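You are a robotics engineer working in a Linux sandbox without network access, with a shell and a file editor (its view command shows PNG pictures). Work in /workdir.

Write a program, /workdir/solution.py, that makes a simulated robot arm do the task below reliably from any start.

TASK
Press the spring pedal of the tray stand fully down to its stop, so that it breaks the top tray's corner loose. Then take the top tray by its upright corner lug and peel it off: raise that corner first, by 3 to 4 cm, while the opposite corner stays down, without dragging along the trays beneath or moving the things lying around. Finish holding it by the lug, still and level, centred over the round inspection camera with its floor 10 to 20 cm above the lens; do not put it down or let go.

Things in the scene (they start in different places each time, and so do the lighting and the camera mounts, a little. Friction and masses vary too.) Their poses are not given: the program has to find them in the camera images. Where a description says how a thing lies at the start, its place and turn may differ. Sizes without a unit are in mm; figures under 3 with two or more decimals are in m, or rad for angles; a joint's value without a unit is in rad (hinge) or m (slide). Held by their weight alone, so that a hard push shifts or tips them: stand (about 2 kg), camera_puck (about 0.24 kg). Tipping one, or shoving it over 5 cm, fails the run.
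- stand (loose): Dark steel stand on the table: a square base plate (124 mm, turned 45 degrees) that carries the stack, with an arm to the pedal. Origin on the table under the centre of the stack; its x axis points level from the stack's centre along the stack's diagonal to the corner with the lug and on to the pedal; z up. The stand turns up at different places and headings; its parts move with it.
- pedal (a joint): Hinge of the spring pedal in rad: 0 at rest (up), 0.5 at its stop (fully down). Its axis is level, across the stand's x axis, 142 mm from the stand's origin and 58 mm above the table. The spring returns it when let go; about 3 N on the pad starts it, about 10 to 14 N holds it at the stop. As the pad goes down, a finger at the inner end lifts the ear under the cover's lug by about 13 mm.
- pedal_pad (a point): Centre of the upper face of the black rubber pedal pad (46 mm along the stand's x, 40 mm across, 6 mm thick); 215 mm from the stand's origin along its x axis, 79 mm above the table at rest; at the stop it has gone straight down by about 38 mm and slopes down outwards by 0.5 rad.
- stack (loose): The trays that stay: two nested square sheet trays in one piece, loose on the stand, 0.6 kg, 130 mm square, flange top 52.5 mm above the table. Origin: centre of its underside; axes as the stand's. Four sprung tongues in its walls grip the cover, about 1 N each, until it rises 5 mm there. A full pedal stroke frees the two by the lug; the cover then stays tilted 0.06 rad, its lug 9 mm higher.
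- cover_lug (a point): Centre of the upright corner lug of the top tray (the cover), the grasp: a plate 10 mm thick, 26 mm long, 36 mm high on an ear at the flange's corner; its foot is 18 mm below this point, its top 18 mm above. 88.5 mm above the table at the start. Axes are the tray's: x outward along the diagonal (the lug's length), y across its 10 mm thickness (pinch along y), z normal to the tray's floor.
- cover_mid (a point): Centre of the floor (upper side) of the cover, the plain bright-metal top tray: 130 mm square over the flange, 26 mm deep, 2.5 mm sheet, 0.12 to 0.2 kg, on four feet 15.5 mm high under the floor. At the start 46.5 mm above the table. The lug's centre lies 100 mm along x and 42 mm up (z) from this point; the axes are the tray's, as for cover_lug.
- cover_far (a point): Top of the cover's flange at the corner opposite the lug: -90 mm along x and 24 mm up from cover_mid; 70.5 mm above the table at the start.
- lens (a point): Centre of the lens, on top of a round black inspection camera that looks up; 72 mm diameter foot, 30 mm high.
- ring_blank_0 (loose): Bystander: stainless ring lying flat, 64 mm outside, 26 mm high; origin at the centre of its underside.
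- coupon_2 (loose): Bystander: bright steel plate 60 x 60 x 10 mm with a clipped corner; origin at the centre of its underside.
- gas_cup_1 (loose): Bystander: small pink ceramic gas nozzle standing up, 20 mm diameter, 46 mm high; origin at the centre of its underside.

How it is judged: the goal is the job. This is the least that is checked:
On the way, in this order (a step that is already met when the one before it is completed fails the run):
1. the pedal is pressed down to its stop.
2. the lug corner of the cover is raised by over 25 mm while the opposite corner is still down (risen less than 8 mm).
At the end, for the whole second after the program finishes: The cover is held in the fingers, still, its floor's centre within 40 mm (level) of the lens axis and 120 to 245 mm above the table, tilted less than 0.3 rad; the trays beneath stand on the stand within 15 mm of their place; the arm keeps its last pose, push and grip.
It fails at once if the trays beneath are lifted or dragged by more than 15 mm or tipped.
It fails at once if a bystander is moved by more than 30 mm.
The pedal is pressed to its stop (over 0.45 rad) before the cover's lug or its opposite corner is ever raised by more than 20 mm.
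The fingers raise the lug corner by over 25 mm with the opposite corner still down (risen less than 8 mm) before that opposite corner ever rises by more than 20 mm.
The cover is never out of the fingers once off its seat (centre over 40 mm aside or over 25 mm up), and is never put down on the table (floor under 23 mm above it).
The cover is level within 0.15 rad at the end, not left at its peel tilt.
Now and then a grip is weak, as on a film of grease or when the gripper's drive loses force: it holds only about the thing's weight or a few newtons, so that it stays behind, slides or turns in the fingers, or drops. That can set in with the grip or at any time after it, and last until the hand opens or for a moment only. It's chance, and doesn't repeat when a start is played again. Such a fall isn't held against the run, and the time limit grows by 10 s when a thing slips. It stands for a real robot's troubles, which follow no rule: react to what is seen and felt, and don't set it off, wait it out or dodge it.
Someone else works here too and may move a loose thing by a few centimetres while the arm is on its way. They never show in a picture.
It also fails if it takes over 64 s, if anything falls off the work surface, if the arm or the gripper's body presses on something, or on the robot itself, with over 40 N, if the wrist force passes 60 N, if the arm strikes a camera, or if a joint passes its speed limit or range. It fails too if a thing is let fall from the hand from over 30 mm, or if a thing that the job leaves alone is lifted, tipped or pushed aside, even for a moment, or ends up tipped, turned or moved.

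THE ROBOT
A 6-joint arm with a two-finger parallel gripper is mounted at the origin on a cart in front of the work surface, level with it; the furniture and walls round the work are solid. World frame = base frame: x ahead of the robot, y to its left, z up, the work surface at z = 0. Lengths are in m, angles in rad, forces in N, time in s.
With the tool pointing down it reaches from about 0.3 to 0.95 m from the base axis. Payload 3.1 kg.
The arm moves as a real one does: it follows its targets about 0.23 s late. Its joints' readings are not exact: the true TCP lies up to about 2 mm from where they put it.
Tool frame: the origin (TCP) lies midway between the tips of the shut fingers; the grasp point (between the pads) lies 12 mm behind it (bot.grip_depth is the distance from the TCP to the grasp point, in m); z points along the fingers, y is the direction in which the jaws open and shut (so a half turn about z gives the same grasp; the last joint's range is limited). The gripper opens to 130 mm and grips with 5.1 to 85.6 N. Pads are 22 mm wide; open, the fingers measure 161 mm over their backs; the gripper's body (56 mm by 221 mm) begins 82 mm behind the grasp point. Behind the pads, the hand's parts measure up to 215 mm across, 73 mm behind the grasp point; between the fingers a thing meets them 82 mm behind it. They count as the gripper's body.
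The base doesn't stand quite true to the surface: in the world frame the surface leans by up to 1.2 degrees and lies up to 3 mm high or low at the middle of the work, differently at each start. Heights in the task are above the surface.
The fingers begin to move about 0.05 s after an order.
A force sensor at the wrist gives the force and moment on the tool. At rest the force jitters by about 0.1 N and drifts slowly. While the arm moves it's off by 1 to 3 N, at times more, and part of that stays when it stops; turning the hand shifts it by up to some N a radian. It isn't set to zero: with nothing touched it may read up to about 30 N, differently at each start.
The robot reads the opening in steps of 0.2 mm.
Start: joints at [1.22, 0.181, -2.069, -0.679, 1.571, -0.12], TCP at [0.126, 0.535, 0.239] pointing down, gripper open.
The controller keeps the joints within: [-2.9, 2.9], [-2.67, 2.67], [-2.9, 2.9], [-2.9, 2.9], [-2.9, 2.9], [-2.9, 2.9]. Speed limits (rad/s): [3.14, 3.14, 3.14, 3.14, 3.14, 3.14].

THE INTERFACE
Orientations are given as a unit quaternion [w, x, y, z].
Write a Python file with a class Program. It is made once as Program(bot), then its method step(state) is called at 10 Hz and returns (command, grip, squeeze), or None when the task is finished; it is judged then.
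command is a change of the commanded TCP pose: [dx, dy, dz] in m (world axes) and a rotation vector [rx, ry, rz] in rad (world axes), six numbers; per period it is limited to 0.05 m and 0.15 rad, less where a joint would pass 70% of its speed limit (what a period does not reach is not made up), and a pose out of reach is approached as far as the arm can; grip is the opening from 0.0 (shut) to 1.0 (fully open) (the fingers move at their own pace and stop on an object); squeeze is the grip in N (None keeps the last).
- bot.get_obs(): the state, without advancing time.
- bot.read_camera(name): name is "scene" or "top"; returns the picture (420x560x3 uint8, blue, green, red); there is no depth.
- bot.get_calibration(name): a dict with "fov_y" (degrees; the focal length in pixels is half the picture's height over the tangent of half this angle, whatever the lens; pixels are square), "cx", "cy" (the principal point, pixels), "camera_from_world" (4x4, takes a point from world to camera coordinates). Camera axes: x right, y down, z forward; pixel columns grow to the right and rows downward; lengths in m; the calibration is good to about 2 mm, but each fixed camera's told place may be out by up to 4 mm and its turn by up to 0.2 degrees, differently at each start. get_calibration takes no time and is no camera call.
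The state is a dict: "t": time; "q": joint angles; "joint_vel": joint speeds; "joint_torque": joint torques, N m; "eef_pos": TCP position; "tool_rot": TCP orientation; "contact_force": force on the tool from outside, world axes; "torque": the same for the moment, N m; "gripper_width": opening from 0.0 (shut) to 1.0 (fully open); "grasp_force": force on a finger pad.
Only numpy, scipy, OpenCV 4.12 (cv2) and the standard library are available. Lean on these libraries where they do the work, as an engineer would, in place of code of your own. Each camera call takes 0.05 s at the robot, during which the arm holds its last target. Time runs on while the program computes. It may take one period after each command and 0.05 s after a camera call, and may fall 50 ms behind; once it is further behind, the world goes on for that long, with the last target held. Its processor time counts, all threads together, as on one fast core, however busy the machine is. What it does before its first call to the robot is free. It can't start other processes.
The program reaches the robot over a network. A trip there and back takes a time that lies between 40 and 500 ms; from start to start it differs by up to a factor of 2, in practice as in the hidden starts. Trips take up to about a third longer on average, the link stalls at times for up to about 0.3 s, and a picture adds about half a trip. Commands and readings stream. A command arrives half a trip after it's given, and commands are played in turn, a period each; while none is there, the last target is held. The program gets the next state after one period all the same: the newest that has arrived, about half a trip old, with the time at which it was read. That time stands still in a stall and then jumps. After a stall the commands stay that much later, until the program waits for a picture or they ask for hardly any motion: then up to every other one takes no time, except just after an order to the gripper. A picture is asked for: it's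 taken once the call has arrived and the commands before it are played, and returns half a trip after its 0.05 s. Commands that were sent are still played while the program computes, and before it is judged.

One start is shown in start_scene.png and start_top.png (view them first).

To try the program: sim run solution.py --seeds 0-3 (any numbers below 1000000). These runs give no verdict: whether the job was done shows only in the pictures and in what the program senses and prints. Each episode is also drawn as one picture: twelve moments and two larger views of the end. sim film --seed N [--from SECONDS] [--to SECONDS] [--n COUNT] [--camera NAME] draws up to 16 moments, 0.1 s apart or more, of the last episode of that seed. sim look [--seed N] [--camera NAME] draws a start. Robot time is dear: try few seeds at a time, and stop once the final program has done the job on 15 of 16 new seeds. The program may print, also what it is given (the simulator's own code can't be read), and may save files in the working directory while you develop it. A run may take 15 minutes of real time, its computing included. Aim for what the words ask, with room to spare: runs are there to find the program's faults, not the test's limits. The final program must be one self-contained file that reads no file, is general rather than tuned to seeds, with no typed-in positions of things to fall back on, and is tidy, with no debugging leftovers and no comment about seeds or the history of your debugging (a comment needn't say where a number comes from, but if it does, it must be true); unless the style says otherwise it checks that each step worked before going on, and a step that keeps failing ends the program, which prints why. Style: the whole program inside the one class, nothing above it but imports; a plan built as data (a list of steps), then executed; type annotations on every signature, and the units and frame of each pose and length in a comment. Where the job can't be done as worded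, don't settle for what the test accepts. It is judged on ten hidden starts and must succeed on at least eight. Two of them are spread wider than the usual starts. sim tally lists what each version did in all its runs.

View /workdir/start_scene.png

View /workdir/start_top.png

```bash
cd /workdir; ls -la; sim --help; sim run --help; sim look --help; sim film --help; python -V; nproc
```

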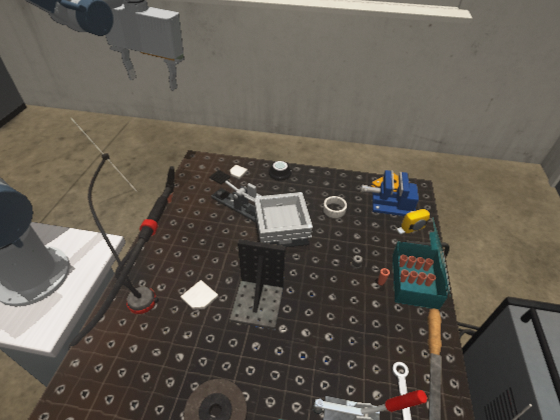

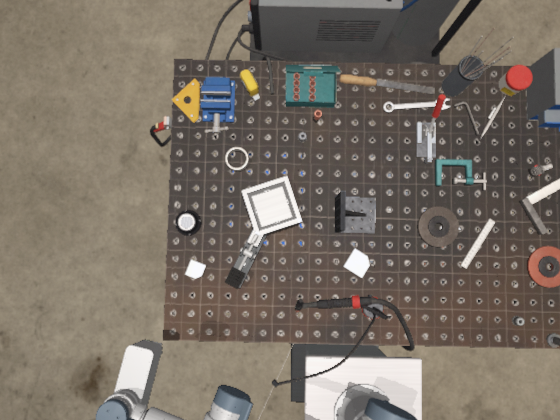

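```text
total 668
drwxr-xr-x  3 agent agent   4096 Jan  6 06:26 .
drwxr-xr-x 23 root  root    4096 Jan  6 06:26 ..
drwxr-xr-x  2 agent agent   4096 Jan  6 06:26 pics
-rw-r--r--  1 agent agent 331906 Jan  1  1970 start_scene.png
-rw-r--r--  1 agent agent 335569 Jan  1  1970 start_top.png
usage: sim [-h] {run,look,film,tally} ...

positional arguments:
  {run,look,film,tally}

options:
  -h, --help            show this help message and exit
usage: sim run [-h] [--seeds SEEDS] [--film] program

positional arguments:
  program

options:
  -h, --help     show this help message and exit
  --seeds SEEDS
  --film
usage: sim look [-h] [--seed SEED] [--camera CAMERA]

options:
  -h, --help       show this help message and exit
  --seed SEED
  --camera CAMERA
usage: sim film [-h] [--seed SEED] [--from START] [--to STOP] [--n N]
                [--camera CAMERA]

options:
  -h, --help       show this help message and exit
  --seed SEED
  --from START
  --to STOP
  --n N
  --camera CAMERA
Python 3.13.15
4
```

```bash
cd /workdir; for s in 1 2; do sim look --seed $s; done; sim look --seed 1 --camera top; ls -la pics; sim tally; python -c "
import cv2
for n,(x,y) in (('top',(160,140)),('scene',(190,140))):
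    a=cv2.imread(f'start_{n}.png')[y:y+160,x:x+180]
    cv2.imwrite(f'z_{n}.png',cv2.resize(a,None,fx=6,fy=6,interpolation=cv2.INTER_CUBIC))
"; pip list 2>/dev/null
```

View /workdir/z_top.png

View /workdir/z_scene.png

```text
picture: /workdir/pics/look_1.png
picture: /workdir/pics/look_2.png
picture: /workdir/pics/look_3.png
total 1004
drwxr-xr-x 2 agent agent   4096 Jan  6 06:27 .
drwxr-xr-x 3 agent agent   4096 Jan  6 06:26 ..
-rw-r--r-- 1 agent agent 338533 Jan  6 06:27 look_1.png
-rw-r--r-- 1 agent agent 342867 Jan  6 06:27 look_2.png
-rw-r--r-- 1 agent agent 334083 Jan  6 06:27 look_3.png
no runs yet
```

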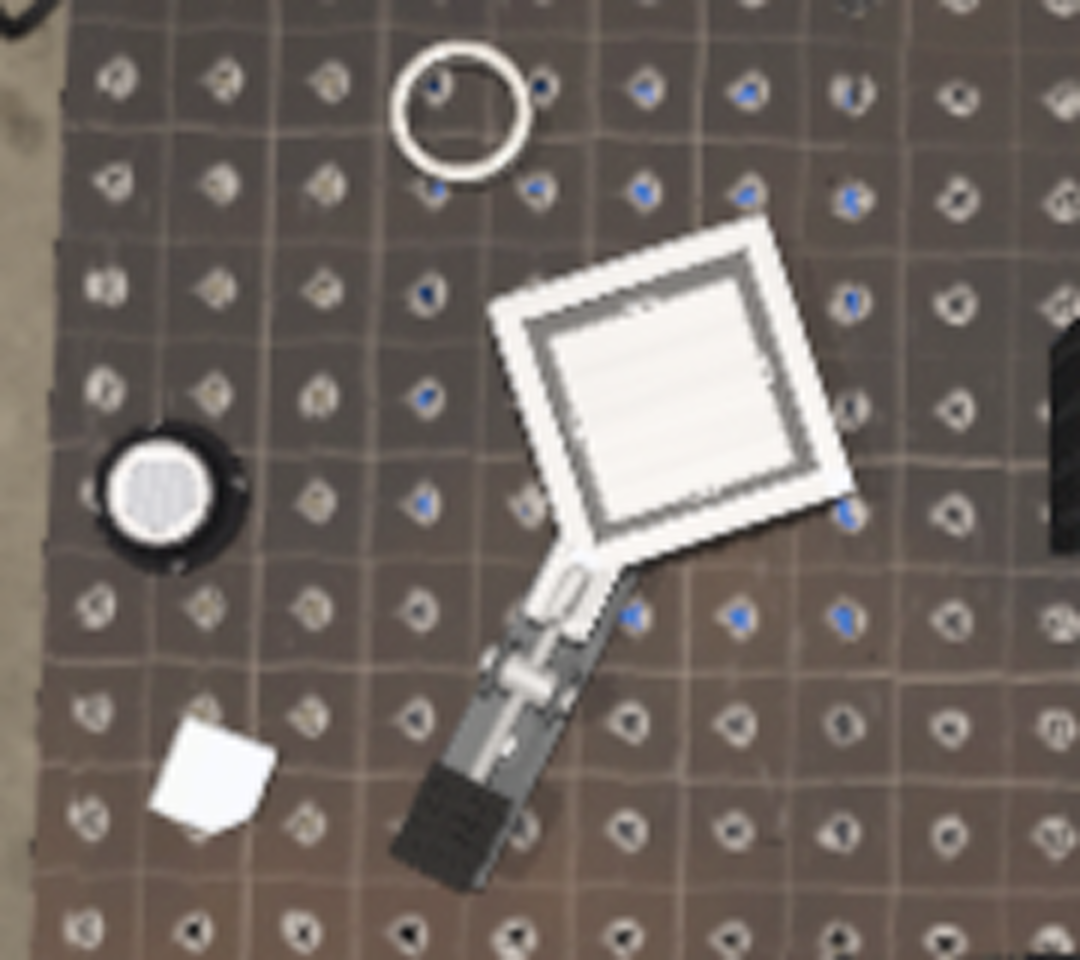

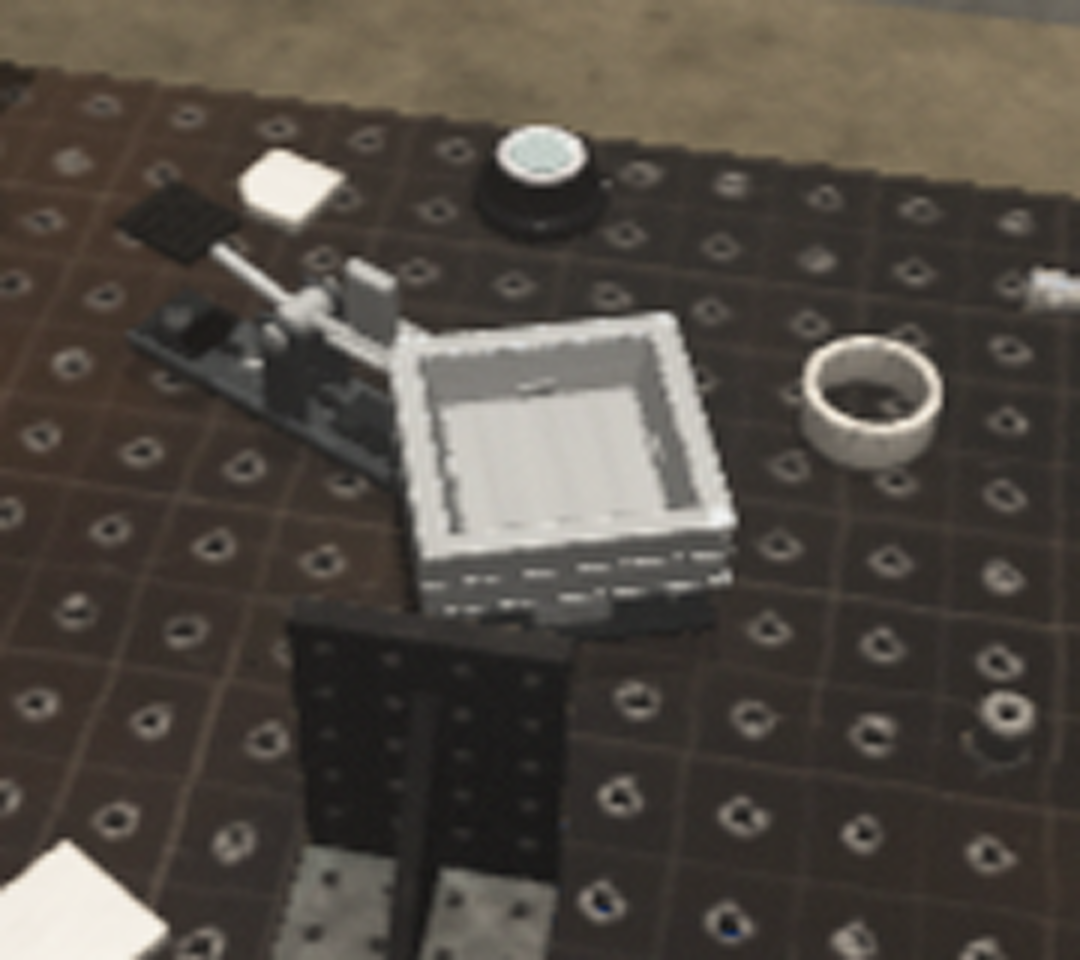

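```bash
cd /workdir; mkdir -p data; cat > probe.py <<'E'
import numpy as np, pickle, os, glob
class Program:
    def __init__(s, bot):
        s.bot=bot
    def step(s, st):
        b=s.bot
        d={'st':st}
        for n in ('top','scene'):
            d[n]=b.read_camera(n); d[n+'_cal']=b.get_calibration(n)
        k=len(glob.glob('/workdir/data/p*.pkl'))
        pickle.dump(d,open(f'/workdir/data/p{k}.pkl','wb'))
        print(k,st['t'],b.get_obs()['t'])
        if k==0: print(st,d['top_cal'],d['scene_cal'],b.grip_depth,[a for a in dir(b) if a[0]!='_'])
        return None
E
sim run probe.py --seeds 0; sim run probe.py --seeds 1-7; ls data pics
```

```text
seed 0: ran (1.57 s)
  peaks (forces smoothed over 0.04 s; joint_speed as a share of its limit): {'wrist_N': 0.03, 'joint_speed': 0.0}
  printed:
    0 0.0 0.25
    {'t': 0.0, 'q': array([ 1.22041181,  0.18080117, -2.07345095, -0.67687995,  1.57067477,
           -0.12011574]), 'joint_vel': array([ 5.71925807e-04, -3.56278067e-04, -1.03845126e-03, -2.03917369e-04,
           -4.06396761e-04,  4.51049740e-05]), 'joint_torque': array([-1.77447798e-02, -2.66296081e+01,  1.45909840e+01, -4.40268223e+00,
            3.12469005e-01,  1.16159644e-02]), 'eef_pos': array([0.12468042, 0.53311118, 0.23613515]), 'tool_rot': array([ 0.00177078,  0.78365348,  0.62118952, -0.002771  ]), 'contact_force': array([ 2.56376571,  4.75251619, -7.94929833]), 'torque': array([ 0.12774795, -0.15754652, -0.05241207]), 'grasp_force': 0.0, 'gripper_width': 1.000230096640589} {'fov_y': 41.91698631863226, 'cx': 277.2174910390819, 'cy': 203.19884248112265, 'camera_from_world': array([[ 0.00409537, -0.99994755, -0.00938701,  0.25549351],
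           [-0.99653833, -0.0033016 , -0.08306899,  0.55876875],
           [ 0.08303364,  0.00969472, -0.99649959,  1.48368813],
           [ 0.        ,  0.        ,  0.        ,  1.        ]])} {'fov_y': 59.965646035375, 'cx': 277.0461382511228, 'cy': 210.74777087731374, 'camera_from_world': array([[ 0.98019298,  0.19710951, -0.01922415, -0.55876024],
           [ 0.12351116, -0.68429276, -0.71867129,  0.1518088 ],
           [-0.15481189,  0.70206215, -0.69508418,  0.88393658],
           [ 0.        ,  0.        ,  0.        ,  1.        ]])} 0.0115 ['PlanningError', 'get_calibration', 'get_obs', 'grip_depth', 'read_camera']
1 run
seed 1: ran (1.61 s)
  peaks (forces smoothed over 0.04 s; joint_speed as a share of its limit): {'wrist_N': 0.02, 'joint_speed': 0.0}
  printed:
    1 0.0 0.275
seed 2: ran (1.67 s)
  peaks (forces smoothed over 0.04 s; joint_speed as a share of its limit): {'wrist_N': 0.02, 'joint_speed': 0.0}
  printed:
    2 0.0 0.325
seed 3: ran (1.64 s)
  peaks (forces smoothed over 0.04 s; joint_speed as a share of its limit): {'wrist_N': 0.33, 'joint_speed': 0.0}
  printed:
    3 0.0 0.3
seed 4: ran (1.57 s)
  peaks (forces smoothed over 0.04 s; joint_speed as a share of its limit): {'wrist_N': 0.02, 'joint_speed': 0.0}
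  printed:
    4 0.0 0.25
seed 5: ran (1.65 s)
  peaks (forces smoothed over 0.04 s; joint_speed as a share of its limit): {'wrist_N': 0.02, 'joint_speed': 0.0}
  printed:
    5 0.0 0.3083
seed 6: ran (1.57 s)
  peaks (forces smoothed over 0.04 s; joint_speed as a share of its limit): {'wrist_N': 0.02, 'joint_speed': 0.0}
  printed:
    6 0.0 0.2417
seed 7: ran (1.6 s)
  peaks (forces smoothed over 0.04 s; joint_speed as a share of its limit): {'wrist_N': 0.02, 'joint_speed': 0.0}
  printed:
    7 0.0 0.2667
7 run
data:
p0.pkl
p1.pkl
p2.pkl
p3.pkl
p4.pkl
p5.pkl
p6.pkl
p7.pkl

pics:
look_1.png
look_2.png
look_3.png
```

```bash
cd /workdir; python -c "
import cv2,pickle,numpy as np
D=[pickle.load(open(f'data/p{k}.pkl','rb')) for k in range(8)]
for n in ('top','scene'):
    cv2.imwrite(f'm_{n}.png',np.vstack([np.hstack([d[n] for d in D[i:i+3]]+[np.zeros((420,560,3),np.uint8)]*(3-len(D[i:i+3]))) for i in (0,3,6)]))
    for d in D:
        c=d[n+'_cal'];T=c['camera_from_world'];print(n,round(c['fov_y'],2),np.linalg.inv(T)[:3,3].round(3),T[2,:3].round(3))
"
```

View /workdir/m_top.png

View /workdir/m_scene.png

```text
top 41.92 [0.433 0.243 1.527] [ 0.083  0.01  -0.996]
top 41.92 [0.46  0.25  1.523] [ 0.044 -0.008 -0.999]
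top 41.92 [0.413 0.22  1.547] [ 0.084  0.016 -0.996]
top 41.92 [0.404 0.233 1.539] [ 0.088  0.009 -0.996]
top 41.92 [0.454 0.252 1.523] [ 0.073 -0.012 -0.997]
top 41.92 [0.41  0.221 1.548] [ 0.09   0.014 -0.996]
top 41.92 [0.441 0.223 1.552] [ 0.063  0.008 -0.998]
top 41.92 [0.422 0.234 1.518] [ 0.075 -0.008 -0.997]
scene 59.97 [ 0.666 -0.407  0.713] [-0.155  0.702 -0.695]
scene 59.97 [ 0.693 -0.38   0.72 ] [-0.138  0.693 -0.707]
scene 59.97 [ 0.659 -0.411  0.719] [-0.135  0.696 -0.706]
scene 59.97 [ 0.656 -0.393  0.728] [-0.131  0.702 -0.7  ]
scene 59.97 [ 0.686 -0.375  0.745] [-0.147  0.666 -0.731]
scene 59.97 [ 0.672 -0.384  0.708] [-0.122  0.716 -0.687]
scene 59.97 [ 0.693 -0.375  0.741] [-0.153  0.686 -0.711]
scene 59.97 [ 0.645 -0.405  0.708] [-0.107  0.717 -0.689]
```

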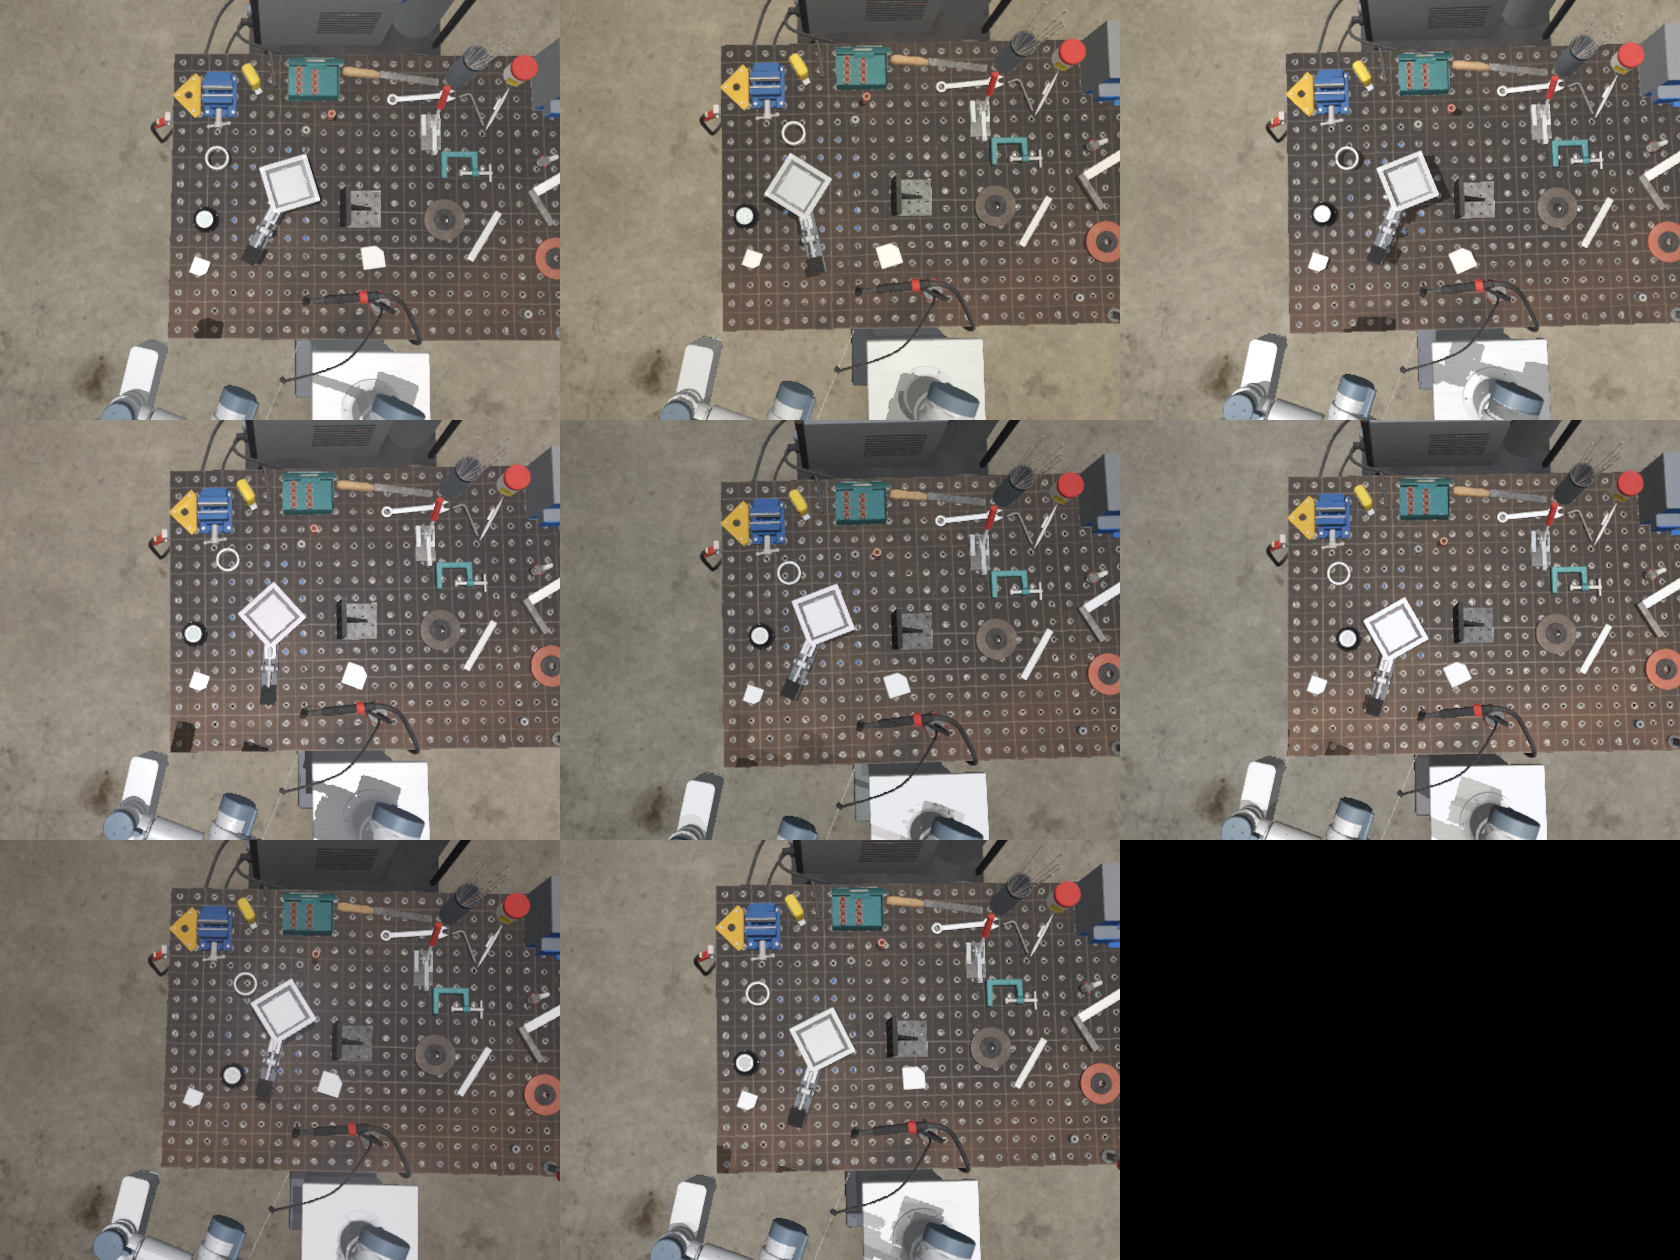

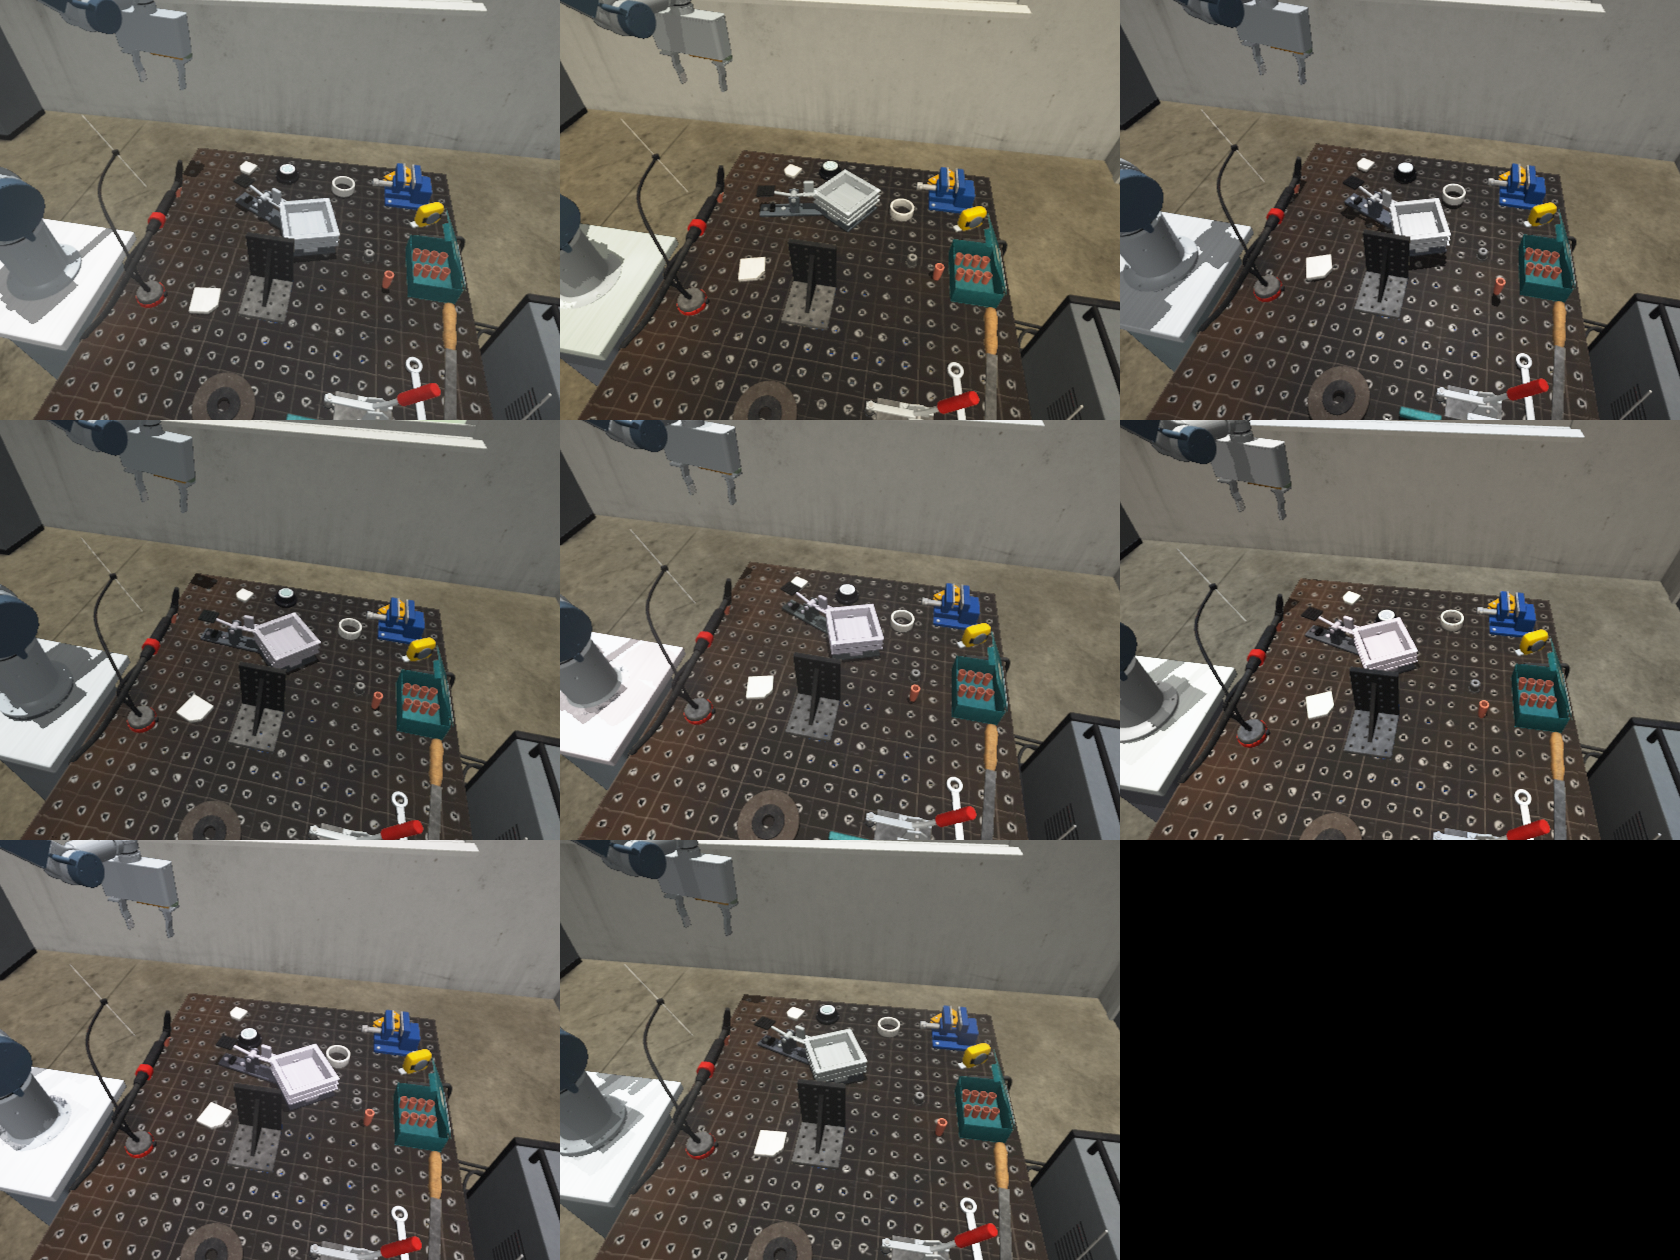

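```bash
cd /workdir; cat > u.py <<'E'
import cv2,pickle,numpy as np
def load(k): return pickle.load(open(f'data/p{k}.pkl','rb'))
def P(c):
    f=210/np.tan(np.radians(c['fov_y'])/2)
    return np.array([[f,0,c['cx']],[0,f,c['cy']],[0,0,1]])@np.array(c['camera_from_world'])[:3]
def proj(p,X):
    h=np.asarray(X)@p[:,:3].T+p[:,3]; return h[...,:2]/h[...,2:]
def back(p,uv,z):
    H=np.c_[p[:,0],p[:,1],p[:,2]*z+p[:,3]]; h=np.c_[np.atleast_2d(uv),np.ones(len(np.atleast_2d(uv)))]@np.linalg.inv(H).T; return h[:,:2]/h[:,2:]
def tri(ps,uvs):
    A=np.vstack([[u*p[2]-p[0],v*p[2]-p[1]] for p,(u,v) in zip(ps,uvs)]); return np.linalg.lstsq(A[:,:3],-A[:,3],rcond=None)[0]
E
cat > a1.py <<'E'
from u import *
d=load(0); pt,ps=P(d['top_cal']),P(d['scene_cal'])
print('plate',tri([pt,ps],[(343,190),(293,242)]),tri([pt,ps],[(343,226),(247,236)]))
print('torch tip',tri([pt,ps],[(305,300),(180,162)]),'red',tri([pt,ps],[(364,297),(156,217)]),'goose',tri([pt,ps],[(283,380),(116,152)]))
print('puck',tri([pt,ps],[(204,218),(287,169)]))
out=[]
for k in (0,3):
  d=load(k);row=[]
  for n in ('top','scene'):
    p=P(d[n+'_cal']); X,Y=np.meshgrid(np.arange(0.95,0.1,-.001),np.arange(0.6,-0.3,-.001),indexing='ij')
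    uv=proj(p,np.dstack([X,Y,0*X])).astype(np.float32)
    im=cv2.remap(d[n],uv[...,0],uv[...,1],cv2.INTER_CUBIC); im=cv2.convertScaleAbs(im,alpha=1.5)
    im[::100]=(0,255,0); im[:,::100]=(0,255,0); row.append(im)
  out.append(np.hstack(row))
cv2.imwrite('z.png',out[0])
E
python a1.py
```

View /workdir/z.png

```text
plate [0.58469144 0.08925577 0.13510014] [0.49059062 0.089281   0.13579302]
torch tip [0.31493282 0.19024184 0.2340588 ] red [0.31872533 0.04767719 0.20339716] goose [0.12420147 0.24024767 0.20419395]
puck [0.51373785 0.45578637 0.04104595]
```

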